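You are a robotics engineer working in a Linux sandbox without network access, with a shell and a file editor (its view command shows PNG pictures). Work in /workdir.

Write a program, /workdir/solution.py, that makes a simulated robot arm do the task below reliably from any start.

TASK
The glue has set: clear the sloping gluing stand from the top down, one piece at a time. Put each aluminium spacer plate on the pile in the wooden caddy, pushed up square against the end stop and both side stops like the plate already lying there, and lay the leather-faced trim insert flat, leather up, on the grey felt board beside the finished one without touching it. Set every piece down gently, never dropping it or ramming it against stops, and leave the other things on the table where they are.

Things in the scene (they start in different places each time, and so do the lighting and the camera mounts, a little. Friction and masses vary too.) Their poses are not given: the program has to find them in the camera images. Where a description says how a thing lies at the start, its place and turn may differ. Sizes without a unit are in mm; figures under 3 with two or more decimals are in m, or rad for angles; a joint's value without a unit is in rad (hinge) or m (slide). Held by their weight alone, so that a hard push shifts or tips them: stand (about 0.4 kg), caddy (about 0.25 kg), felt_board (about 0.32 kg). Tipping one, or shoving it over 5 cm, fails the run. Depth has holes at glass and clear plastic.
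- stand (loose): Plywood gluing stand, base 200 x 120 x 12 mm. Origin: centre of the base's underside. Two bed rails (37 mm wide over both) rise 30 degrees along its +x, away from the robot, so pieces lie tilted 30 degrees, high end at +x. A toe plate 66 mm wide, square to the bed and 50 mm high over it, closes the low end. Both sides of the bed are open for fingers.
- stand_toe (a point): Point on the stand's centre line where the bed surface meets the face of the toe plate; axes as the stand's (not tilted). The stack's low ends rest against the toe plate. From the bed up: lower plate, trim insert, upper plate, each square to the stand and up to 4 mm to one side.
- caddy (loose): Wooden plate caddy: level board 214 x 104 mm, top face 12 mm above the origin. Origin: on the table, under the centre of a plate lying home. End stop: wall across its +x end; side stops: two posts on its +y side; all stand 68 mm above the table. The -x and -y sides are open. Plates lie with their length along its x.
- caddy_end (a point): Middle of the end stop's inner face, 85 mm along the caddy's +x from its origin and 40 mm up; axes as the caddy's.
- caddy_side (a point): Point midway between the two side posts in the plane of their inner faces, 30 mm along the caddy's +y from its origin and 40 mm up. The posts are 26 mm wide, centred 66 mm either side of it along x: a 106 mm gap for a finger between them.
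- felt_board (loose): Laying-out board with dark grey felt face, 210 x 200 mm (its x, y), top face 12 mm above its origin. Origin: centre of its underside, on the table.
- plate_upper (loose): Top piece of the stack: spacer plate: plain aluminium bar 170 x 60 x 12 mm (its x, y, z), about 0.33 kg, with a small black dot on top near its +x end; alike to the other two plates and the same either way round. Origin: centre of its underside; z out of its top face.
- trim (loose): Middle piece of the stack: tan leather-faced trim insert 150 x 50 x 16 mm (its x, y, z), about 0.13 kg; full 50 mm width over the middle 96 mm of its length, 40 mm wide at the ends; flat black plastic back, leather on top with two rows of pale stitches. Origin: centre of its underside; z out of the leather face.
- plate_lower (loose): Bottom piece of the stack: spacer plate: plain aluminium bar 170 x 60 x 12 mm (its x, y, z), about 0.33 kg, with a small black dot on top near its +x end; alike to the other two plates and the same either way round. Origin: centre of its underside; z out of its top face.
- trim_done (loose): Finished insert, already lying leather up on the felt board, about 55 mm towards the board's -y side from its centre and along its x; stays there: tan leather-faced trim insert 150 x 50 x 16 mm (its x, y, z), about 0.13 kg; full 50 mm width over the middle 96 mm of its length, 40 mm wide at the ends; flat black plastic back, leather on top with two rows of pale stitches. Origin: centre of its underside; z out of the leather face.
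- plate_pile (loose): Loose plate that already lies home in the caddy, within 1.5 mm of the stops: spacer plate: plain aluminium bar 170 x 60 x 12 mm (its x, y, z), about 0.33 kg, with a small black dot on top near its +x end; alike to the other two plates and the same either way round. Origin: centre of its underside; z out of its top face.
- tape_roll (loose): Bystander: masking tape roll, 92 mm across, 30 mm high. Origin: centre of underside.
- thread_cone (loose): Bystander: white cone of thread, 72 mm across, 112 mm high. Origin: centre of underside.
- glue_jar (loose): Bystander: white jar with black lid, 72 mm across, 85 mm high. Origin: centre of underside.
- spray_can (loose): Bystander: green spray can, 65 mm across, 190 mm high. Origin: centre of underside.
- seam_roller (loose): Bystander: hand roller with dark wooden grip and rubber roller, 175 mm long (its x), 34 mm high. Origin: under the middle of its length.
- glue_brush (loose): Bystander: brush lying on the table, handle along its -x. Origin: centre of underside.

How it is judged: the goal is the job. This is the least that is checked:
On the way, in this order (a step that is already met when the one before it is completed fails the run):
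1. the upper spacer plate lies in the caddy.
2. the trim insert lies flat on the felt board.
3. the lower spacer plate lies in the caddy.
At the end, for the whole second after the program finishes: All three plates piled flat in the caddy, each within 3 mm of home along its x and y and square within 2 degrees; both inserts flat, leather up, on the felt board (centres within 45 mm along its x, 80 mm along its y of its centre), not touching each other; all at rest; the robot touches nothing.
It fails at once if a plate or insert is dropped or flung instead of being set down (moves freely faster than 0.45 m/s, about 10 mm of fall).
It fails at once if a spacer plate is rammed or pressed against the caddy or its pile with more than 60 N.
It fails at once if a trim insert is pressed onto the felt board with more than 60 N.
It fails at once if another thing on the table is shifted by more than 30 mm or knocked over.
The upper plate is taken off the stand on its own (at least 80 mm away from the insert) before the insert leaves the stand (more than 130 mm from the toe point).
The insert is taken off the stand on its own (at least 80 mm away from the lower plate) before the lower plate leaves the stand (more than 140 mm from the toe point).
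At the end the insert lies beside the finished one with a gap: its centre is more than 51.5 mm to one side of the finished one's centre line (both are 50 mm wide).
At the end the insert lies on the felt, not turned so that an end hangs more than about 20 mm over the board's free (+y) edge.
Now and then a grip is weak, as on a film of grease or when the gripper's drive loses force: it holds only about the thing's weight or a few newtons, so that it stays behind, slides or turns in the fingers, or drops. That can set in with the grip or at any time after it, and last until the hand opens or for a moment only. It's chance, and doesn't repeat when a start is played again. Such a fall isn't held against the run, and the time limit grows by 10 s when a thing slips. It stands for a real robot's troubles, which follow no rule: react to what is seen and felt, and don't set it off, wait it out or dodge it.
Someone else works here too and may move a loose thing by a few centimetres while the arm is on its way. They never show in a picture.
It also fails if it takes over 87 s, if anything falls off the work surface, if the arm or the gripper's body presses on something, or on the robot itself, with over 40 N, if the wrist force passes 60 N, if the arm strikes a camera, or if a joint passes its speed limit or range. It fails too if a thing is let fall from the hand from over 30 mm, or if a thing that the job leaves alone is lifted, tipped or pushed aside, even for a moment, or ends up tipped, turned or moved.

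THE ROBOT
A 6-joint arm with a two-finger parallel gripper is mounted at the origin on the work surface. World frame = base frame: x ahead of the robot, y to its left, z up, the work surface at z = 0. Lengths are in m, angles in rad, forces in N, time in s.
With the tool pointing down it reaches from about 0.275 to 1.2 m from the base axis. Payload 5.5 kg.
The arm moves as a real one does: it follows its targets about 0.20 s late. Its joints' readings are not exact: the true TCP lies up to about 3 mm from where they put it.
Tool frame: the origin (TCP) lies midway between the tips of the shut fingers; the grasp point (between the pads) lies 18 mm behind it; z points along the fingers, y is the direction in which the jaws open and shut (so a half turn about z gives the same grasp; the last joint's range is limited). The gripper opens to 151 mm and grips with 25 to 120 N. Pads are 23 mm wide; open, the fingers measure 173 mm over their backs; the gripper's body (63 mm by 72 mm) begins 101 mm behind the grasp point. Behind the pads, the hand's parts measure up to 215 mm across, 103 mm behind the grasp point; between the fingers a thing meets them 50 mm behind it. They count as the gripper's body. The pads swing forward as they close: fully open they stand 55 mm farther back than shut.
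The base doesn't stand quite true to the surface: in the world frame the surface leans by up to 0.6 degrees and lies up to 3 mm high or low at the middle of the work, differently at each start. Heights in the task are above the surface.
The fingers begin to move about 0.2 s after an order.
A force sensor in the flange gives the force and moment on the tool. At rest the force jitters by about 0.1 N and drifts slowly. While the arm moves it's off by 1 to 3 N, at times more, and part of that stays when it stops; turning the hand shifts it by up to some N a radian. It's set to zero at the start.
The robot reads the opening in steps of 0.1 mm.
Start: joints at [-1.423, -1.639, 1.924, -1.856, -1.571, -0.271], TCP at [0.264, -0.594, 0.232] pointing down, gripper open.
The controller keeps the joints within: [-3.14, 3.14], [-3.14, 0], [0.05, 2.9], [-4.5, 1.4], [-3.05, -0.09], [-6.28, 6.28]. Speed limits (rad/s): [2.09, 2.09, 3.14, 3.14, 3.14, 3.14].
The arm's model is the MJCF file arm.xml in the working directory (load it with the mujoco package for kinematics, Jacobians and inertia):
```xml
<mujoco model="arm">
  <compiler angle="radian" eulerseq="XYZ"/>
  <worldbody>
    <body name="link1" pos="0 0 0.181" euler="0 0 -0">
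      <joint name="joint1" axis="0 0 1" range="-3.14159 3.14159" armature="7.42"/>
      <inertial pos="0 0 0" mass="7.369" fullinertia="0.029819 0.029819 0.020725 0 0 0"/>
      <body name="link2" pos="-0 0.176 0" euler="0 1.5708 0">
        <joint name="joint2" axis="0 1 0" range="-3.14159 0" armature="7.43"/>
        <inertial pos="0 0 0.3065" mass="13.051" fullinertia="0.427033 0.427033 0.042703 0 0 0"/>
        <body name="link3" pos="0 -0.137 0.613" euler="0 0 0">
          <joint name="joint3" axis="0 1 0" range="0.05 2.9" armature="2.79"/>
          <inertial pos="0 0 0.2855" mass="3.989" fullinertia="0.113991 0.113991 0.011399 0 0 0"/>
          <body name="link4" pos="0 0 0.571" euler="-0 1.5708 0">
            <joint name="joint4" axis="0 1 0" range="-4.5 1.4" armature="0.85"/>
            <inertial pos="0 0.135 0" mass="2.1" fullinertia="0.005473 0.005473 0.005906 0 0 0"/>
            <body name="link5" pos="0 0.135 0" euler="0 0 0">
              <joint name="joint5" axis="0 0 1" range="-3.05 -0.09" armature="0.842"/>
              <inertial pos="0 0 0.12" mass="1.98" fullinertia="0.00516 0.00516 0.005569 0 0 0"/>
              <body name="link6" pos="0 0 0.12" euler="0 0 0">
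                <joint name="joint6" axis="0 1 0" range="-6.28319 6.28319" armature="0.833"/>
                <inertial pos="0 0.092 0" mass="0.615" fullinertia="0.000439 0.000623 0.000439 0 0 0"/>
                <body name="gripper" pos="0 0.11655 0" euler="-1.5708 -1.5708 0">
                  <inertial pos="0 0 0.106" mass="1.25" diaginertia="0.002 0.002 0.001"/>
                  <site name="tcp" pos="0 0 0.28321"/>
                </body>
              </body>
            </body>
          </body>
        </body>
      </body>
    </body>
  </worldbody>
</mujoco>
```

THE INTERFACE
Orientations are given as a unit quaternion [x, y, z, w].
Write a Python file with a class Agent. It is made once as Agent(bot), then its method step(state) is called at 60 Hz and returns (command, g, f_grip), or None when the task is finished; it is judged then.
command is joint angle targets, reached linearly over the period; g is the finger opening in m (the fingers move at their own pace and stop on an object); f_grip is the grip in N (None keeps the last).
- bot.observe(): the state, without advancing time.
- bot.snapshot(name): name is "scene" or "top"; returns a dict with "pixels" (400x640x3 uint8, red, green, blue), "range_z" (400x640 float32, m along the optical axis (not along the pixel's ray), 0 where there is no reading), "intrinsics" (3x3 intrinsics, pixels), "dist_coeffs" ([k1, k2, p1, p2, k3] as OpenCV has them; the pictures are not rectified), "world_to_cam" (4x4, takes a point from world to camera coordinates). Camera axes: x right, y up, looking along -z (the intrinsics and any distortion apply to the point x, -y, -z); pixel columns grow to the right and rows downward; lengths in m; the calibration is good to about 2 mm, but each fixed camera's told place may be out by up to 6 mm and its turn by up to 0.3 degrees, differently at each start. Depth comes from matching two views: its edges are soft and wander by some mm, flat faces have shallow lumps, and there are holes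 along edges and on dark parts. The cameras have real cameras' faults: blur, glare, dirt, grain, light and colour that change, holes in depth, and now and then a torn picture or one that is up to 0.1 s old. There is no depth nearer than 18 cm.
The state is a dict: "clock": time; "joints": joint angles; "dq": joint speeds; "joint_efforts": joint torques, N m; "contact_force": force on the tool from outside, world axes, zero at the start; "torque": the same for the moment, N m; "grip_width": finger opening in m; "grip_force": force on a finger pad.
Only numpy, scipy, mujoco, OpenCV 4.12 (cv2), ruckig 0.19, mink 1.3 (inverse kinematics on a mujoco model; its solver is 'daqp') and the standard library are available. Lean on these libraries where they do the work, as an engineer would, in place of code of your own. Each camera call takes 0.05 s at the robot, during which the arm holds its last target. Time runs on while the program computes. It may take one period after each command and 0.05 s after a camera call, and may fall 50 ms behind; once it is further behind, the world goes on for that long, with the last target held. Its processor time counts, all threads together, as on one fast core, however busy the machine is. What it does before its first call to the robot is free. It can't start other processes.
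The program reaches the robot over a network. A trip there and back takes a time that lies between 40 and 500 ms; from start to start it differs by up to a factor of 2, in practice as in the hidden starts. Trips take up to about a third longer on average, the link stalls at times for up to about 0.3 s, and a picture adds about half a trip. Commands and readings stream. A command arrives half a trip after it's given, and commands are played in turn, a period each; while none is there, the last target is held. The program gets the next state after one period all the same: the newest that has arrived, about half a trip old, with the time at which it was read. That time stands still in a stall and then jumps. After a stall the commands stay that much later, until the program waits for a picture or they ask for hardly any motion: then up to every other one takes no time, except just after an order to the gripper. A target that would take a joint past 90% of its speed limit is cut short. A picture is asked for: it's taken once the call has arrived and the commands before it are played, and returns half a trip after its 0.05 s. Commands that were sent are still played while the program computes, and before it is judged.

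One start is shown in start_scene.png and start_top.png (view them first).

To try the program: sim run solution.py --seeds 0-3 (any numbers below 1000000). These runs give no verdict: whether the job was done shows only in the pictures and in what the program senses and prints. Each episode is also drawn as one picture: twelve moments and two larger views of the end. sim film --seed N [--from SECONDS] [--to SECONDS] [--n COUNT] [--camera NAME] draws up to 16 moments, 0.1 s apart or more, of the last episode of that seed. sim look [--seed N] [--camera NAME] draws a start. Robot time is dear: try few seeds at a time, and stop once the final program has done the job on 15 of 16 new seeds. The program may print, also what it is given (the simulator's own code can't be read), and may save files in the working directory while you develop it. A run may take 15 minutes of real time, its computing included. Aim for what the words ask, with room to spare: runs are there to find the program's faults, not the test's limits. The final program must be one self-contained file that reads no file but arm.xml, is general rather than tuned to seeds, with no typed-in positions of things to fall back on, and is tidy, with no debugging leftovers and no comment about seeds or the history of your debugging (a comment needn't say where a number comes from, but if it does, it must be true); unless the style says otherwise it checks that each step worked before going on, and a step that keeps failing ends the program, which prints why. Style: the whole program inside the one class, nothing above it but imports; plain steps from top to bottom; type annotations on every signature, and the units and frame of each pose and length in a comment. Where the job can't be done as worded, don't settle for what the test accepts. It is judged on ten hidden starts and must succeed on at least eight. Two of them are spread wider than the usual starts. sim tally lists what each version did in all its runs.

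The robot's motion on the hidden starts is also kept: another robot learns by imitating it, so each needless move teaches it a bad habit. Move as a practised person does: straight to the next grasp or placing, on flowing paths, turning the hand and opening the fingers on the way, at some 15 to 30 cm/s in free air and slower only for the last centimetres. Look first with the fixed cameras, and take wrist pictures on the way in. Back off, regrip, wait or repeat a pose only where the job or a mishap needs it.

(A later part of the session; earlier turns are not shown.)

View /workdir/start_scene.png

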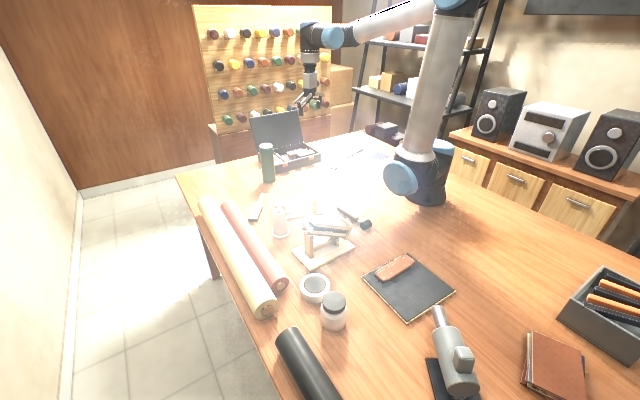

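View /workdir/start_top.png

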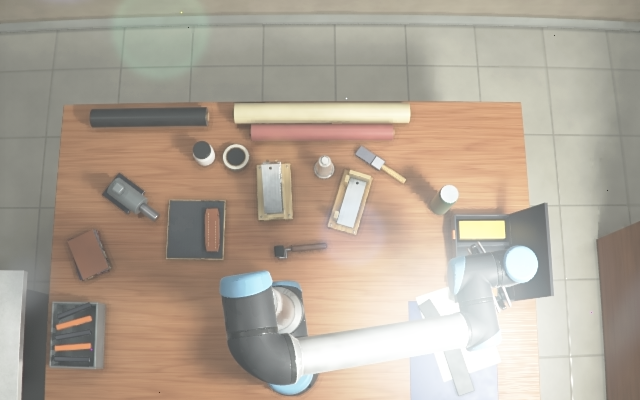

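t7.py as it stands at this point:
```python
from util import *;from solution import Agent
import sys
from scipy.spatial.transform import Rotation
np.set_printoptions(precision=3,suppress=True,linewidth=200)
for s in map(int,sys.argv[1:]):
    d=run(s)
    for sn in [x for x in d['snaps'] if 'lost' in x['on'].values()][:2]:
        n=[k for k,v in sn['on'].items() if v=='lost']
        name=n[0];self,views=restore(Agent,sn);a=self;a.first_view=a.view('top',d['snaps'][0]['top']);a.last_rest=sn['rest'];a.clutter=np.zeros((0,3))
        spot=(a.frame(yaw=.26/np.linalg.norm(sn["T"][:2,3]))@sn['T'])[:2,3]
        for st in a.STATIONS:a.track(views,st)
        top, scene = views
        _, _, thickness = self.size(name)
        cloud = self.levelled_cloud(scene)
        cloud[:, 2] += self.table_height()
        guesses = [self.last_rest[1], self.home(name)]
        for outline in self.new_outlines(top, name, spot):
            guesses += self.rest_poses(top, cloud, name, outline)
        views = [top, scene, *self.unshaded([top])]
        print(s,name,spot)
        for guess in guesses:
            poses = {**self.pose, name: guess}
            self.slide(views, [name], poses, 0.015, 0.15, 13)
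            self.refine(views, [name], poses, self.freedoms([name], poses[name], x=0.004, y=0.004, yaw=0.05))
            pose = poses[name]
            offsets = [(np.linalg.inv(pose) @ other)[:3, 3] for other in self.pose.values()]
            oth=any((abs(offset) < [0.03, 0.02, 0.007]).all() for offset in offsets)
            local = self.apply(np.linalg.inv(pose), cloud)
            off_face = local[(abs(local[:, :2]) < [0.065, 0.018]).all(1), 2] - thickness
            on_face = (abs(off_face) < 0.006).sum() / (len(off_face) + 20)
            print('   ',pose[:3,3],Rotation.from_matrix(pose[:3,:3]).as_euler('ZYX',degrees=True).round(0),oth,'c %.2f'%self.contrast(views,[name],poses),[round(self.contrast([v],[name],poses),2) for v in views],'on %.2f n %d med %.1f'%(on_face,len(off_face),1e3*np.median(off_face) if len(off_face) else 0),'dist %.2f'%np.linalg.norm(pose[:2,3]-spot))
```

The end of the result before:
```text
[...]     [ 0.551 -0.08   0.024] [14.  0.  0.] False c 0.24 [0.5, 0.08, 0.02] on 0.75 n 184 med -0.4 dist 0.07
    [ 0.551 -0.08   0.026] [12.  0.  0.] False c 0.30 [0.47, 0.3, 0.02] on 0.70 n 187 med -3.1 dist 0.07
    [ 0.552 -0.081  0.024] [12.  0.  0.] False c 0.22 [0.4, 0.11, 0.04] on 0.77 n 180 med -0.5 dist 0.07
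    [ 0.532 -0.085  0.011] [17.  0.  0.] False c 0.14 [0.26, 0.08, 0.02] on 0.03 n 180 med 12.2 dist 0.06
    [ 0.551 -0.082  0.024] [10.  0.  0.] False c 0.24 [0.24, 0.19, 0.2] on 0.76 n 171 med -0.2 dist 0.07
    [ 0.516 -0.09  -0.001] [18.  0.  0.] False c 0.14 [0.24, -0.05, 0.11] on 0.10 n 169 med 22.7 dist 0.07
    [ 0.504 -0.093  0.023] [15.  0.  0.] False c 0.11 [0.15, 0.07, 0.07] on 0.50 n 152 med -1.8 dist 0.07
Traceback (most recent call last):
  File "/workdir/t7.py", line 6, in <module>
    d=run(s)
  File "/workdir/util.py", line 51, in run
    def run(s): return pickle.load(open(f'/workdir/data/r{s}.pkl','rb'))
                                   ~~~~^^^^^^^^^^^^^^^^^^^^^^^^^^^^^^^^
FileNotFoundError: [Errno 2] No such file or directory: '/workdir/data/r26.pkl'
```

```bash
cd /workdir && export OPENBLAS_NUM_THREADS=1 && python t7.py 28 29 30 31 32 33 | awk '/^[0-9]/{c=0} c++<6'
```

```text
28 upper [ 0.447 -0.101]
    [ 0.398 -0.323  0.124] [-16. -30.  -0.] False c 0.23 [0.17, 0.17, 0.21] on 0.00 n 260 med -106.8 dist 0.23
    [ 0.414 -0.058  0.024] [11. -0.  0.] False c 0.51 [0.6, 0.27, 0.4] on 0.70 n 125 med -2.7 dist 0.05
    [ 0.414 -0.059  0.023] [11.  0.  0.] False c 0.55 [0.61, 0.3, 0.44] on 0.71 n 123 med -2.3 dist 0.05
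    [ 0.415 -0.059  0.021] [11.  0.  0.] False c 0.52 [0.62, 0.12, 0.43] on 0.78 n 123 med 0.1 dist 0.05
    [ 0.415 -0.059  0.023] [11.  0.  0.] False c 0.54 [0.62, 0.28, 0.41] on 0.71 n 123 med -2.3 dist 0.05
28 trim [0.376 0.347]
    [ 0.415 -0.323  0.115] [-16. -30.  -0.] False c 0.16 [0.1, 0.03, 0.26] on 0.00 n 296 med -99.8 dist 0.67
    [0.388 0.364 0.012] [ 7. -0.  0.] False c 0.27 [0.41, 0.38, -0.09] on 0.93 n 307 med -0.6 dist 0.02
    [0.388 0.365 0.011] [7. 0. 0.] False c 0.28 [0.45, 0.41, -0.12] on 0.93 n 303 med -0.1 dist 0.02
    [0.389 0.365 0.011] [6. 0. 0.] False c 0.29 [0.39, 0.44, -0.09] on 0.93 n 307 med 0.1 dist 0.02
    [0.388 0.365 0.011] [7. 0. 0.] False c 0.29 [0.43, 0.43, -0.11] on 0.93 n 303 med -0.1 dist 0.02
29 upper [0.546 0.202]
    [ 0.566 -0.023  0.12 ] [ 12. -30.  -2.] False c 0.11 [0.09, 0.06, 0.16] on 0.00 n 506 med -109.4 dist 0.23
    [0.53  0.249 0.021] [16.  0. -0.] False c 0.10 [0.11, 0.03, 0.1] on 0.59 n 353 med -2.4 dist 0.05
    [0.529 0.222 0.02 ] [9. 0. 0.] False c 0.65 [0.65, 0.4, 0.64] on 0.88 n 288 med 1.4 dist 0.03
    [0.53  0.222 0.022] [9. 0. 0.] False c 0.62 [0.64, 0.35, 0.64] on 0.91 n 289 med 0.1 dist 0.03
    [0.544 0.224 0.02 ] [9. 0. 0.] False c 0.50 [0.52, 0.33, 0.46] on 0.87 n 289 med 1.4 dist 0.02
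29 trim [ 0.479 -0.269]
    [ 0.568 -0.021  0.102] [  2. -30.   2.] False c 0.05 [0.07, -0.03, 0.08] on 0.00 n 467 med -94.2 dist 0.26
    [ 0.5   -0.287  0.013] [-2. -0. -0.] False c 0.22 [0.31, 0.29, -0.0] on 0.53 n 96 med -4.2 dist 0.03
    [ 0.5   -0.287  0.013] [-4.  0.  0.] False c 0.35 [0.53, 0.35, 0.04] on 0.56 n 87 med -3.9 dist 0.03
    [ 0.499 -0.285  0.008] [-4. -0. 11.] False c 0.20 [0.25, 0.2, 0.04] on 0.75 n 86 med 0.1 dist 0.03
    [ 0.499 -0.288  0.013] [-4.  0.  0.] False c 0.36 [0.52, 0.37, 0.06] on 0.57 n 83 med -3.8 dist 0.03
30 upper [ 0.479 -0.277]
    [ 0.476 -0.303  0.121] [  8. -30.  -2.] False c 0.49 [0.52, 0.31, 0.46] on 0.06 n 441 med -91.3 dist 0.03
    [ 0.537 -0.041  0.023] [-13.  -0.  -0.] False c 0.49 [0.5, -0.04, 0.63] on 0.07 n 49 med -10.8 dist 0.24
    [ 0.473 -0.302  0.129] [4. 0. 0.] False c 0.42 [0.53, -0.07, 0.54] on 0.06 n 398 med -71.4 dist 0.03
    [ 0.476 -0.303  0.116] [  7. -27.   1.] False c 0.41 [0.47, 0.06, 0.47] on 0.08 n 419 med -84.1 dist 0.03
    [ 0.456 -0.305  0.117] [4. 0. 0.] False c 0.41 [0.5, 0.02, 0.47] on 0.03 n 369 med -79.4 dist 0.04
30 upper [ 0.537 -0.041]
    [ 0.477 -0.299  0.121] [  6. -30.  -2.] False c 0.32 [0.0, 0.32, 0.0] on 0.06 n 455 med -76.3 dist 0.26
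    [ 0.537 -0.041  0.023] [-13.  -0.  -0.] False c 0.47 [0.47, -0.05, 0.62] on 0.03 n 75 med -12.4 dist 0.00
    [ 0.46  -0.207 -0.001] [32.  0.  0.] False c 0.17 [0.16, 0.01, 0.26] on 0.01 n 133 med -11.9 dist 0.18
    [ 0.462 -0.208 -0.013] [32.  0.  0.] False c 0.17 [0.16, 0.0, 0.26] on 0.81 n 136 med 0.3 dist 0.18
    [ 0.537 -0.041  0.023] [-13.   0.   0.] False c 0.48 [0.47, -0.03, 0.63] on 0.03 n 75 med -12.2 dist 0.00
31 upper [ 0.569 -0.202]
    [ 0.567 -0.233  0.12 ] [  4. -30.  -2.] False c 0.38 [0.24, 0.27, 0.48] on 0.10 n 454 med -101.0 dist 0.03
    [0.561 0.304 0.026] [-11.  -0.   0.] False c 0.53 [0.45, 0.3, 0.6] on 0.02 n 316 med -13.8 dist 0.51
    [ 0.541 -0.233  0.127] [1. 0. 0.] False c 0.28 [0.28, -0.1, 0.46] on 0.03 n 357 med -104.7 dist 0.04
    [ 0.566 -0.234  0.12 ] [  4. -29.  -9.] False c 0.37 [0.33, 0.13, 0.47] on 0.10 n 410 med -101.2 dist 0.03
    [ 0.564 -0.233  0.117] [1. 0. 0.] False c 0.22 [0.17, -0.08, 0.44] on 0.07 n 392 med -94.7 dist 0.03
31 upper [0.561 0.304]
    [ 0.567 -0.232  0.12 ] [  3. -30.  -2.] False c 0.41 [0.27, 0.28, 0.52] on 0.10 n 456 med -96.6 dist 0.54
    [0.561 0.304 0.026] [-11.  -0.   0.] False c 0.52 [0.42, 0.32, 0.62] on 0.02 n 322 med -14.2 dist 0.00
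    [0.561 0.304 0.026] [-11.   0.   0.] False c 0.52 [0.42, 0.27, 0.61] on 0.02 n 320 med -13.8 dist 0.00
    [0.546 0.31  0.012] [-12.   0.   0.] True c 0.36 [0.37, 0.05, 0.4] on 0.91 n 328 med -0.5 dist 0.02
    [0.561 0.304 0.026] [-11.   0.   0.] False c 0.52 [0.41, 0.26, 0.61] on 0.02 n 320 med -13.9 dist 0.00
32 trim [0.589 0.021]
    [ 0.586 -0.004  0.102] [ -0. -30.  -3.] False c 0.49 [0.43, 0.31, 0.53] on 0.10 n 551 med -93.6 dist 0.03
    [0.567 0.387 0.013] [ 3. -0. -0.] False c 0.01 [0.01, 0.06, -0.05] on 0.00 n 446 med -17.0 dist 0.37
    [ 0.581 -0.003  0.103] [0. 0. 0.] False c 0.34 [0.36, 0.02, 0.48] on 0.05 n 462 med -87.4 dist 0.03
    [ 0.588 -0.003  0.096] [ -1. -31.   1.] True c 0.33 [0.33, 0.02, 0.46] on 0.15 n 608 med -86.8 dist 0.02
    [ 0.582 -0.003  0.105] [-1.  0.  0.] False c 0.35 [0.39, -0.01, 0.52] on 0.04 n 460 med -89.2 dist 0.03
33 upper [ 0.504 -0.351]
    [ 0.502 -0.38   0.121] [ -4. -30.  -2.] False c 0.36 [0.3, 0.25, 0.4] on 0.08 n 391 med -100.2 dist 0.03
    [0.527 0.155 0.023] [ 1.  0. -0.] False c 0.55 [0.53, 0.16, 0.63] on 0.07 n 194 med -11.2 dist 0.51
    [ 0.498 -0.38   0.122] [-7.  0.  0.] False c 0.25 [0.31, -0.03, 0.3] on 0.02 n 345 med -98.1 dist 0.03
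    [ 0.503 -0.381  0.116] [ -4. -30.  -1.] False c 0.28 [0.27, -0.01, 0.41] on 0.12 n 384 med -96.8 dist 0.03
    [ 0.544 -0.386  0.124] [-8.  0.  0.] False c 0.14 [0.17, 0.01, 0.17] on 0.09 n 370 med -84.2 dist 0.05
33 upper [0.527 0.155]
    [ 0.502 -0.38   0.121] [ -4. -30.  -2.] False c 0.36 [0.32, 0.24, 0.39] on 0.05 n 344 med -95.8 dist 0.54
    [0.527 0.155 0.023] [ 1.  0. -0.] False c 0.55 [0.54, 0.16, 0.61] on 0.06 n 161 med -12.2 dist 0.00
    [0.527 0.155 0.023] [1. 0. 0.] False c 0.56 [0.54, 0.19, 0.61] on 0.07 n 162 med -11.9 dist 0.00
    [0.529 0.158 0.011] [ 0. -4.  7.] True c 0.49 [0.45, 0.07, 0.53] on 0.83 n 161 med -0.2 dist 0.00
    [0.509 0.154 0.023] [2. 0. 0.] False c 0.51 [0.53, 0.23, 0.52] on 0.04 n 180 med -13.3 dist 0.02
```

```bash
cd /workdir && export OPENBLAS_NUM_THREADS=1 && python - <<'E'
t=open('t7.py').read()
t=t.replace("""            print('   ',pose""","""            ex=[]
            for v in (scene,top):
                cl=self.levelled_cloud(v);cl[:,2]+=self.table_height()
                face=np.linalg.inv(pose@self.frame(z=thickness));eye=self.apply(face,np.linalg.inv(self.extrinsics(v))[:3,3]);L=self.apply(face,cl)
                hit=eye[:2]+(L[:,:2]-eye[:2])*eye[2]/(eye[2]-L[:,2:]);o=L[(abs(hit)<[.065,.018]).all(1),2]
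                ex.append((len(o),int((abs(o)<.006).sum()),int((o<-.006).sum()),round(np.median(o)*1e3) if len(o) else 0))
            print('   ',ex,pose""").replace("[round(self.contrast([v],[name],poses),2) for v in views],","").replace("[:2]:\n        n=","[:9]:\n        n=")
open('t7.py','w').write(t)
E
python t7.py 20 21 22 23 24 25 28 29 30 31 32 33 | awk '/^[0-9]/{c=0} c++<5' | cut -c1-150
```

```text
20 upper [ 0.456 -0.234]
    [(47, 4, 43, -46), (380, 15, 365, -23)] [ 0.523 -0.113  0.111] [  1. -30.  -0.] False c 0.32 on 0.01 n 386 med -102.8 dist 0.14
    [(87, 3, 64, -16), (385, 9, 376, -21)] [ 0.509 -0.386  0.025] [17.  0. -0.] False c 0.39 on 0.01 n 54 med -16.0 dist 0.16
    [(100, 23, 0, 124), (374, 127, 133, -2)] [ 0.474 -0.267 -0.   ] [8. 0. 0.] False c 0.53 on 0.47 n 23 med -1.0 dist 0.04
    [(87, 20, 0, 104), (378, 144, 181, -6)] [ 0.474 -0.267  0.004] [ 8. -7. -0.] False c 0.55 on 0.49 n 23 med 0.4 dist 0.04
20 trim [0.548 0.094]
    [(43, 1, 42, -53), (0, 0, 0, 0)] [ 0.542 -0.107  0.103] [ -7. -30.   3.] False c 0.11 on 0.00 n 502 med -96.1 dist 0.20
    [(300, 0, 300, -17), (383, 37, 343, -16)] [0.513 0.246 0.01 ] [-13.  -0.  -0.] False c -0.01 on 0.00 n 279 med -16.6 dist 0.16
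    [(229, 212, 5, 1), (328, 107, 118, 0)] [ 0.534  0.092 -0.   ] [9. 0. 0.] False c 0.38 on 0.88 n 207 med 0.6 dist 0.01
    [(233, 216, 9, 0), (328, 108, 125, -1)] [0.535 0.093 0.001] [9. 0. 0.] False c 0.42 on 0.89 n 206 med -0.3 dist 0.01
21 upper [ 0.474 -0.113]
    [(59, 0, 59, -75), (164, 11, 151, -19)] [ 0.449 -0.292  0.124] [-12. -30.  -1.] False c 0.23 on 0.00 n 275 med -110.4 dist 0.18
    [(171, 9, 147, -14), (398, 64, 331, -14)] [ 0.502 -0.021  0.025] [-14.   0.   0.] False c 0.54 on 0.06 n 144 med -12.8 dist 0.10
    [(149, 123, 24, -3), (395, 153, 217, -7)] [ 0.471 -0.119  0.001] [-32.   0.   0.] False c 0.63 on 0.76 n 139 med -2.4 dist 0.01
    [(148, 135, 2, 0), (396, 184, 163, -4)] [ 0.472 -0.12  -0.002] [-32.   0.   0.] False c 0.60 on 0.81 n 139 med 0.4 dist 0.01
21 trim [0.47  0.183]
    [(47, 0, 47, -69), (413, 57, 356, -14)] [ 0.45  -0.287  0.105] [-12. -30.  -1.] False c 0.15 on 0.00 n 334 med -93.4 dist 0.47
    [(419, 0, 419, -18), (385, 8, 377, -20)] [0.593 0.335 0.014] [11.  0.  0.] False c 0.01 on 0.00 n 414 med -17.6 dist 0.20
    [(256, 111, 0, 7), (392, 170, 71, 3)] [0.487 0.183 0.001] [-10.   0.   0.] False c 0.30 on 0.40 n 231 med 6.3 dist 0.02
    [(209, 208, 1, 0), (397, 180, 161, -4)] [0.487 0.184 0.007] [-9. -0. 11.] False c 0.41 on 0.83 n 221 med 0.0 dist 0.02
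22 upper [ 0.494 -0.054]
    [(31, 0, 31, -44), (121, 11, 106, -20)] [ 0.497 -0.237  0.123] [  6. -30.  -0.] False c 0.15 on 0.00 n 310 med -100.1 dist 0.18
    [(192, 21, 153, -10), (391, 37, 353, -16)] [0.574 0.03  0.023] [11.  0.  0.] False c 0.53 on 0.13 n 137 med -8.8 dist 0.12
    [(172, 145, 27, -3), (377, 211, 98, -1)] [ 0.569 -0.059 -0.001] [11.  0.  0.] False c 0.56 on 0.75 n 164 med -2.6 dist 0.08
    [(174, 165, 7, 0), (374, 198, 75, 1)] [ 0.569 -0.059 -0.003] [11.  0.  0.] False c 0.51 on 0.85 n 164 med -0.2 dist 0.08
22 trim [0.462 0.411]
    [(36, 0, 36, -42), (417, 3, 414, -23)] [ 0.496 -0.23   0.104] [  4. -30.   1.] False c 0.18 on 0.00 n 387 med -91.4 dist 0.64
    [(325, 315, 1, 1), (397, 212, 141, -3)] [0.442 0.333 0.012] [1. 0. 0.] False c 0.29 on 0.91 n 334 med 0.9 dist 0.08
    [(325, 315, 0, 1), (379, 200, 129, -2)] [0.442 0.333 0.011] [3. 0. 0.] False c 0.35 on 0.91 n 334 med 1.2 dist 0.08
    [(325, 317, 2, 0), (386, 197, 149, -4)] [0.442 0.334 0.013] [3. 0. 0.] False c 0.32 on 0.91 n 335 med -0.0 dist 0.08
23 upper [0.416 0.279]
    [(81, 0, 81, -59), (0, 0, 0, 0)] [0.461 0.056 0.114] [-18. -30.   2.] False c 0.09 on 0.00 n 420 med -104.0 dist 0.23
    [(314, 15, 282, -12), (389, 50, 339, -15)] [0.419 0.336 0.023] [-10.  -0.  -0.] False c 0.50 on 0.07 n 247 med -11.6 dist 0.06
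    [(268, 266, 2, 0), (223, 61, 129, -8)] [ 0.465  0.212 -0.001] [12.  0.  0.] False c 0.55 on 0.92 n 258 med 0.4 dist 0.08
    [(269, 267, 2, 0), (223, 63, 126, -8)] [ 0.465  0.212 -0.001] [12.  0.  0.] False c 0.55 on 0.92 n 258 med 0.5 dist 0.08
23 trim [ 0.467 -0.125]
    [(95, 0, 95, -58), (397, 25, 372, -19)] [0.475 0.049 0.104] [-14. -30.  -0.] False c 0.13 on 0.00 n 402 med -92.4 dist 0.17
    [(120, 110, 3, 0), (384, 194, 149, -4)] [ 0.454 -0.133  0.011] [ 8. -0. -0.] False c 0.19 on 0.82 n 112 med 0.2 dist 0.02
    [(121, 108, 7, 0), (384, 189, 158, -4)] [ 0.455 -0.137  0.011] [16.  0.  0.] False c 0.29 on 0.80 n 115 med 0.1 dist 0.02
    [(123, 109, 8, 0), (385, 185, 167, -5)] [ 0.455 -0.137  0.012] [16.  0.  0.] False c 0.30 on 0.80 n 115 med -0.5 dist 0.02
24 upper [0.529 0.231]
    [(82, 5, 77, -21), (46, 9, 36, -10)] [0.551 0.099 0.113] [  7. -30.  -3.] False c 0.15 on 0.00 n 763 med -99.1 dist 0.13
    [(410, 8, 397, -13), (386, 113, 251, -10)] [0.523 0.37  0.025] [-14.  -0.   0.] False c 0.43 on 0.02 n 381 med -13.5 dist 0.14
    [(327, 138, 0, 6), (381, 109, 8, 11)] [ 0.528  0.268 -0.   ] [-38.   0.   0.] False c 0.42 on 0.42 n 310 med 6.3 dist 0.04
    [(327, 314, 11, 1), (383, 158, 35, 6)] [0.528 0.267 0.005] [-38.   0.   0.] False c 0.45 on 0.93 n 306 med 0.8 dist 0.04
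24 trim [ 0.422 -0.257]
    [(86, 0, 86, -55), (408, 25, 383, -20)] [0.568 0.084 0.104] [ -1. -30.   1.] False c 0.12 on 0.00 n 509 med -101.0 dist 0.37
    [(107, 21, 86, -15), (393, 68, 311, -18)] [ 0.464 -0.275  0.011] [ 8. -0.  0.] False c -0.02 on 0.23 n 74 med -12.2 dist 0.05
    [(105, 88, 16, -2), (393, 125, 248, -9)] [ 0.472 -0.23   0.01 ] [-31.   0.   0.] False c 0.42 on 0.58 n 138 med -3.2 dist 0.06
    [(116, 108, 6, 0), (397, 149, 233, -8)] [ 0.473 -0.231  0.009] [-31.  -3.   0.] False c 0.34 on 0.63 n 142 med -1.8 dist 0.06
25 upper [ 0.545 -0.048]
    [(30, 0, 30, -43), (206, 16, 168, -21)] [ 0.462 -0.378  0.126] [  1. -30.  -3.] False c 0.34 on 0.00 n 189 med -113.7 dist 0.34
    [(70, 0, 59, -12), (378, 23, 355, -18)] [0.455 0.183 0.023] [10.  0. -0.] False c 0.52 on 0.00 n 77 med -13.1 dist 0.25
    [(131, 7, 0, 11), (375, 77, 8, 12)] [ 0.502 -0.017 -0.001] [-19.   0.   0.] False c 0.42 on 0.04 n 103 med 11.7 dist 0.05
    [(107, 95, 12, 0), (388, 204, 141, -3)] [ 0.5   -0.019  0.015] [-20.  -9.   0.] False c 0.50 on 0.79 n 96 med 0.1 dist 0.05
25 trim [ 0.518 -0.023]
    [(23, 0, 23, -47), (391, 10, 376, -27)] [ 0.46  -0.373  0.106] [ -6. -30.   1.] False c 0.23 on 0.00 n 224 med -97.5 dist 0.36
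    [(207, 0, 207, -20), (368, 33, 335, -17)] [0.599 0.001 0.011] [16.  0. -0.] False c -0.01 on 0.00 n 198 med -19.8 dist 0.08
    [(163, 147, 16, -2), (381, 224, 68, 1)] [ 0.551 -0.079  0.026] [14.  0.  0.] False c 0.29 on 0.67 n 205 med -3.3 dist 0.06
    [(163, 160, 1, 0), (379, 209, 41, 3)] [ 0.551 -0.08   0.024] [14.  0.  0.] False c 0.24 on 0.75 n 184 med -0.4 dist 0.07
28 upper [ 0.447 -0.101]
    [(38, 0, 38, -68), (0, 0, 0, 0)] [ 0.398 -0.323  0.124] [-16. -30.  -0.] False c 0.23 on 0.00 n 260 med -106.8 dist 0.23
    [(142, 95, 18, -2), (405, 130, 247, -9)] [ 0.414 -0.058  0.024] [11. -0.  0.] False c 0.51 on 0.70 n 125 med -2.7 dist 0.05
    [(144, 99, 15, -1), (400, 137, 234, -8)] [ 0.414 -0.059  0.023] [11.  0.  0.] False c 0.55 on 0.71 n 123 med -2.3 dist 0.05
    [(144, 105, 0, 1), (400, 159, 196, -6)] [ 0.415 -0.059  0.021] [11.  0.  0.] False c 0.52 on 0.78 n 123 med 0.1 dist 0.05
28 trim [0.376 0.347]
    [(32, 0, 32, -63), (414, 26, 388, -17)] [ 0.415 -0.323  0.115] [-16. -30.  -0.] False c 0.16 on 0.00 n 296 med -99.8 dist 0.67
    [(324, 311, 13, -1), (388, 36, 352, -16)] [0.388 0.364 0.012] [ 7. -0.  0.] False c 0.27 on 0.93 n 307 med -0.6 dist 0.02
    [(325, 316, 7, 0), (387, 42, 345, -16)] [0.388 0.365 0.011] [7. 0. 0.] False c 0.28 on 0.93 n 303 med -0.1 dist 0.02
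    [(327, 320, 5, 0), (382, 43, 339, -15)] [0.389 0.365 0.011] [6. 0. 0.] False c 0.29 on 0.93 n 307 med 0.1 dist 0.02
29 upper [0.546 0.202]
    [(60, 0, 60, -51), (3, 1, 0, 18)] [ 0.566 -0.023  0.12 ] [ 12. -30.  -2.] False c 0.11 on 0.00 n 506 med -109.4 dist 0.23
    [(312, 208, 100, -2), (388, 186, 158, -4)] [0.53  0.249 0.021] [16.  0. -0.] False c 0.10 on 0.59 n 353 med -2.4 dist 0.05
    [(293, 276, 1, 1), (380, 218, 90, -1)] [0.529 0.222 0.02 ] [9. 0. 0.] False c 0.65 on 0.88 n 288 med 1.4 dist 0.03
    [(297, 289, 5, 0), (380, 212, 111, -3)] [0.53  0.222 0.022] [9. 0. 0.] False c 0.62 on 0.91 n 289 med 0.1 dist 0.03
29 trim [ 0.479 -0.269]
    [(71, 4, 67, -43), (407, 1, 406, -25)] [ 0.568 -0.021  0.102] [  2. -30.   2.] False c 0.05 on 0.00 n 467 med -94.2 dist 0.26
    [(114, 56, 58, -6), (402, 200, 69, 3)] [ 0.5   -0.287  0.013] [-2. -0. -0.] False c 0.22 on 0.53 n 96 med -4.2 dist 0.03
    [(108, 52, 56, -6), (388, 196, 52, 3)] [ 0.5   -0.287  0.013] [-4.  0.  0.] False c 0.35 on 0.56 n 87 med -3.9 dist 0.03
    [(80, 79, 0, 0), (377, 129, 23, 8)] [ 0.499 -0.285  0.008] [-4. -0. 11.] False c 0.20 on 0.75 n 86 med 0.1 dist 0.03
30 upper [ 0.479 -0.277]
    [(21, 17, 4, -3), (422, 225, 164, -4)] [ 0.476 -0.303  0.121] [  8. -30.  -2.] False c 0.49 on 0.06 n 441 med -91.3 dist 0.03
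    [(92, 5, 60, -10), (394, 88, 304, -11)] [ 0.537 -0.041  0.023] [-13.  -0.  -0.] False c 0.49 on 0.07 n 49 med -10.8 dist 0.24
    [(86, 16, 55, -137), (438, 80, 241, -10)] [ 0.473 -0.302  0.129] [4. 0. 0.] False c 0.42 on 0.06 n 398 med -71.4 dist 0.03
    [(26, 26, 0, 0), (424, 226, 87, 0)] [ 0.476 -0.303  0.116] [  7. -27.   1.] False c 0.41 on 0.08 n 419 med -84.1 dist 0.03
30 upper [ 0.537 -0.041]
    [(29, 18, 11, -4), (0, 0, 0, 0)] [ 0.477 -0.299  0.121] [  6. -30.  -2.] False c 0.32 on 0.06 n 455 med -76.3 dist 0.26
    [(92, 3, 64, -10), (397, 77, 315, -15)] [ 0.537 -0.041  0.023] [-13.  -0.  -0.] False c 0.47 on 0.03 n 75 med -12.4 dist 0.00
    [(131, 3, 128, -11), (0, 0, 0, 0)] [ 0.46  -0.207 -0.001] [32.  0.  0.] False c 0.17 on 0.01 n 133 med -11.9 dist 0.18
    [(131, 122, 7, 0), (0, 0, 0, 0)] [ 0.462 -0.208 -0.013] [32.  0.  0.] False c 0.17 on 0.81 n 136 med 0.3 dist 0.18
30 upper [ 0.537 -0.041]
    [(20, 12, 8, -5), (0, 0, 0, 0)] [ 0.477 -0.299  0.121] [  6. -30.  -2.] False c 0.26 on 0.04 n 489 med -92.9 dist 0.26
    [(125, 9, 94, -11), (394, 101, 286, -11)] [ 0.537 -0.041  0.023] [-13.  -0.  -0.] False c 0.47 on 0.07 n 133 med -12.7 dist 0.00
    [(131, 3, 128, -13), (0, 0, 0, 0)] [ 0.464 -0.206 -0.001] [35.  0.  0.] False c 0.18 on 0.01 n 135 med -13.4 dist 0.18
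    [(132, 132, 0, 0), (0, 0, 0, 0)] [ 0.467 -0.207 -0.015] [36.  0.  0.] False c 0.17 on 0.87 n 137 med 0.3 dist 0.18
30 upper [ 0.537 -0.041]
    [(25, 18, 7, -3), (0, 0, 0, 0)] [ 0.477 -0.299  0.121] [  6. -30.  -2.] False c 0.28 on 0.05 n 482 med -86.9 dist 0.26
    [(121, 3, 94, -13), (393, 115, 255, -11)] [ 0.537 -0.041  0.023] [-13.  -0.  -0.] False c 0.48 on 0.02 n 103 med -13.3 dist 0.00
    [(129, 7, 122, -11), (0, 0, 0, 0)] [ 0.461 -0.209 -0.001] [31.  0.  0.] False c 0.18 on 0.03 n 138 med -12.2 dist 0.18
    [(131, 126, 1, 0), (0, 0, 0, 0)] [ 0.465 -0.21  -0.013] [35.  0.  0.] False c 0.16 on 0.82 n 140 med -0.1 dist 0.18
31 upper [ 0.569 -0.202]
    [(50, 42, 8, -2), (413, 179, 205, -6)] [ 0.567 -0.233  0.12 ] [  4. -30.  -2.] False c 0.38 on 0.10 n 454 med -101.0 dist 0.03
    [(367, 5, 354, -14), (375, 52, 321, -16)] [0.561 0.304 0.026] [-11.  -0.   0.] False c 0.53 on 0.02 n 316 med -13.8 dist 0.51
    [(119, 9, 86, -137), (423, 43, 332, -29)] [ 0.541 -0.233  0.127] [1. 0. 0.] False c 0.28 on 0.03 n 357 med -104.7 dist 0.04
    [(68, 48, 20, -2), (417, 171, 212, -6)] [ 0.566 -0.234  0.12 ] [  4. -29.  -9.] False c 0.37 on 0.10 n 410 med -101.2 dist 0.03
31 upper [0.561 0.304]
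    [(56, 47, 9, -1), (409, 169, 207, -6)] [ 0.567 -0.232  0.12 ] [  3. -30.  -2.] False c 0.41 on 0.10 n 456 med -96.6 dist 0.54
    [(365, 7, 351, -14), (379, 51, 324, -15)] [0.561 0.304 0.026] [-11.  -0.   0.] False c 0.52 on 0.02 n 322 med -14.2 dist 0.00
    [(367, 8, 350, -14), (378, 57, 316, -14)] [0.561 0.304 0.026] [-11.   0.   0.] False c 0.52 on 0.02 n 320 med -13.8 dist 0.00
    [(362, 316, 1, 0), (374, 195, 113, -2)] [0.546 0.31  0.012] [-12.   0.   0.] True c 0.36 on 0.91 n 328 med -0.5 dist 0.02
31 upper [0.561 0.304]
    [(50, 33, 17, -4), (409, 204, 158, -4)] [ 0.567 -0.232  0.12 ] [  3. -30.  -2.] False c 0.35 on 0.09 n 473 med -101.3 dist 0.54
    [(374, 8, 353, -14), (383, 23, 359, -18)] [0.561 0.304 0.026] [-11.  -0.   0.] False c 0.56 on 0.03 n 319 med -14.0 dist 0.00
    [(373, 7, 351, -14), (382, 28, 353, -18)] [0.561 0.304 0.026] [-11.   0.   0.] False c 0.56 on 0.02 n 318 med -13.6 dist 0.00
    [(368, 314, 2, 0), (377, 190, 143, -4)] [0.546 0.31  0.012] [-11.   0.   0.] True c 0.42 on 0.91 n 319 med -0.1 dist 0.02
31 upper [0.561 0.304]
    [(48, 38, 10, -2), (409, 247, 99, -1)] [ 0.567 -0.232  0.12 ] [  3. -30.  -2.] False c 0.40 on 0.10 n 455 med -101.6 dist 0.54
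    [(372, 6, 359, -15), (374, 143, 219, -7)] [0.561 0.304 0.026] [-11.  -0.   0.] False c 0.52 on 0.02 n 324 med -14.5 dist 0.00
    [(373, 6, 359, -15), (375, 153, 208, -7)] [0.561 0.304 0.026] [-11.   0.   0.] False c 0.52 on 0.02 n 322 med -14.1 dist 0.00
    [(365, 321, 3, 0), (374, 138, 16, 8)] [0.546 0.309 0.011] [-12.   0.   0.] True c 0.45 on 0.91 n 329 med 0.1 dist 0.02
32 trim [0.589 0.021]
    [(75, 34, 41, -6), (408, 133, 255, -9)] [ 0.586 -0.004  0.102] [ -0. -30.  -3.] False c 0.49 on 0.10 n 551 med -93.6 dist 0.03
    [(438, 0, 438, -17), (348, 36, 310, -17)] [0.567 0.387 0.013] [ 3. -0. -0.] False c 0.01 on 0.00 n 446 med -17.0 dist 0.37
    [(170, 24, 80, -2), (403, 56, 273, -15)] [ 0.581 -0.003  0.103] [0. 0. 0.] False c 0.34 on 0.05 n 462 med -87.4 dist 0.03
    [(86, 86, 0, 0), (407, 179, 152, -3)] [ 0.588 -0.003  0.096] [ -1. -31.   1.] True c 0.33 on 0.15 n 608 med -86.8 dist 0.02
33 upper [ 0.504 -0.351]
    [(39, 20, 19, -6), (414, 226, 170, -5)] [ 0.502 -0.38   0.121] [ -4. -30.  -2.] False c 0.36 on 0.08 n 391 med -100.2 dist 0.03
    [(251, 14, 220, -12), (381, 187, 141, -4)] [0.527 0.155 0.023] [ 1.  0. -0.] False c 0.55 on 0.07 n 194 med -11.2 dist 0.51
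    [(70, 13, 31, 1), (424, 82, 210, -6)] [ 0.498 -0.38   0.122] [-7.  0.  0.] False c 0.25 on 0.02 n 345 med -98.1 dist 0.03
    [(47, 46, 1, 0), (409, 263, 72, 0)] [ 0.503 -0.381  0.116] [ -4. -30.  -1.] False c 0.28 on 0.12 n 384 med -96.8 dist 0.03
33 upper [0.527 0.155]
    [(28, 5, 23, -9), (386, 77, 305, -13)] [ 0.502 -0.38   0.121] [ -4. -30.  -2.] False c 0.36 on 0.05 n 344 med -95.8 dist 0.54
    [(213, 9, 193, -14), (377, 78, 296, -12)] [0.527 0.155 0.023] [ 1.  0. -0.] False c 0.55 on 0.06 n 161 med -12.2 dist 0.00
    [(214, 11, 192, -14), (380, 84, 293, -12)] [0.527 0.155 0.023] [1. 0. 0.] False c 0.56 on 0.07 n 162 med -11.9 dist 0.00
    [(194, 150, 0, 1), (395, 210, 76, 0)] [0.529 0.158 0.011] [ 0. -4.  7.] True c 0.49 on 0.83 n 161 med -0.2 dist 0.00
33 upper [0.527 0.155]
    [(35, 8, 27, -8), (408, 179, 210, -6)] [ 0.502 -0.38   0.121] [ -4. -30.  -2.] False c 0.36 on 0.06 n 376 med -103.0 dist 0.54
    [(244, 14, 215, -13), (379, 142, 224, -7)] [0.527 0.155 0.023] [ 1.  0. -0.] False c 0.55 on 0.08 n 191 med -12.0 dist 0.00
    [(243, 15, 212, -12), (380, 149, 214, -7)] [0.527 0.155 0.023] [1. 0. 0.] False c 0.56 on 0.09 n 190 med -11.5 dist 0.00
    [(240, 167, 11, 1), (378, 193, 45, 4)] [0.529 0.156 0.012] [1. 0. 0.] True c 0.55 on 0.77 n 188 med -0.3 dist 0.00
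33 upper [0.527 0.155]
    [(43, 20, 23, -6), (411, 127, 276, -10)] [ 0.503 -0.38   0.122] [ -4. -30.  -2.] False c 0.35 on 0.10 n 292 med -93.4 dist 0.54
    [(240, 11, 220, -13), (379, 186, 140, -3)] [0.527 0.155 0.023] [ 1.  0. -0.] False c 0.55 on 0.06 n 190 med -12.1 dist 0.00
    [(238, 11, 218, -13), (382, 192, 133, -2)] [0.527 0.155 0.023] [1. 0. 0.] False c 0.56 on 0.07 n 191 med -11.6 dist 0.00
    [(231, 188, 8, 1), (378, 110, 35, 9)] [0.529 0.155 0.012] [ 1. -4.  0.] True c 0.55 on 0.85 n 191 med 0.3 dist 0.00
```

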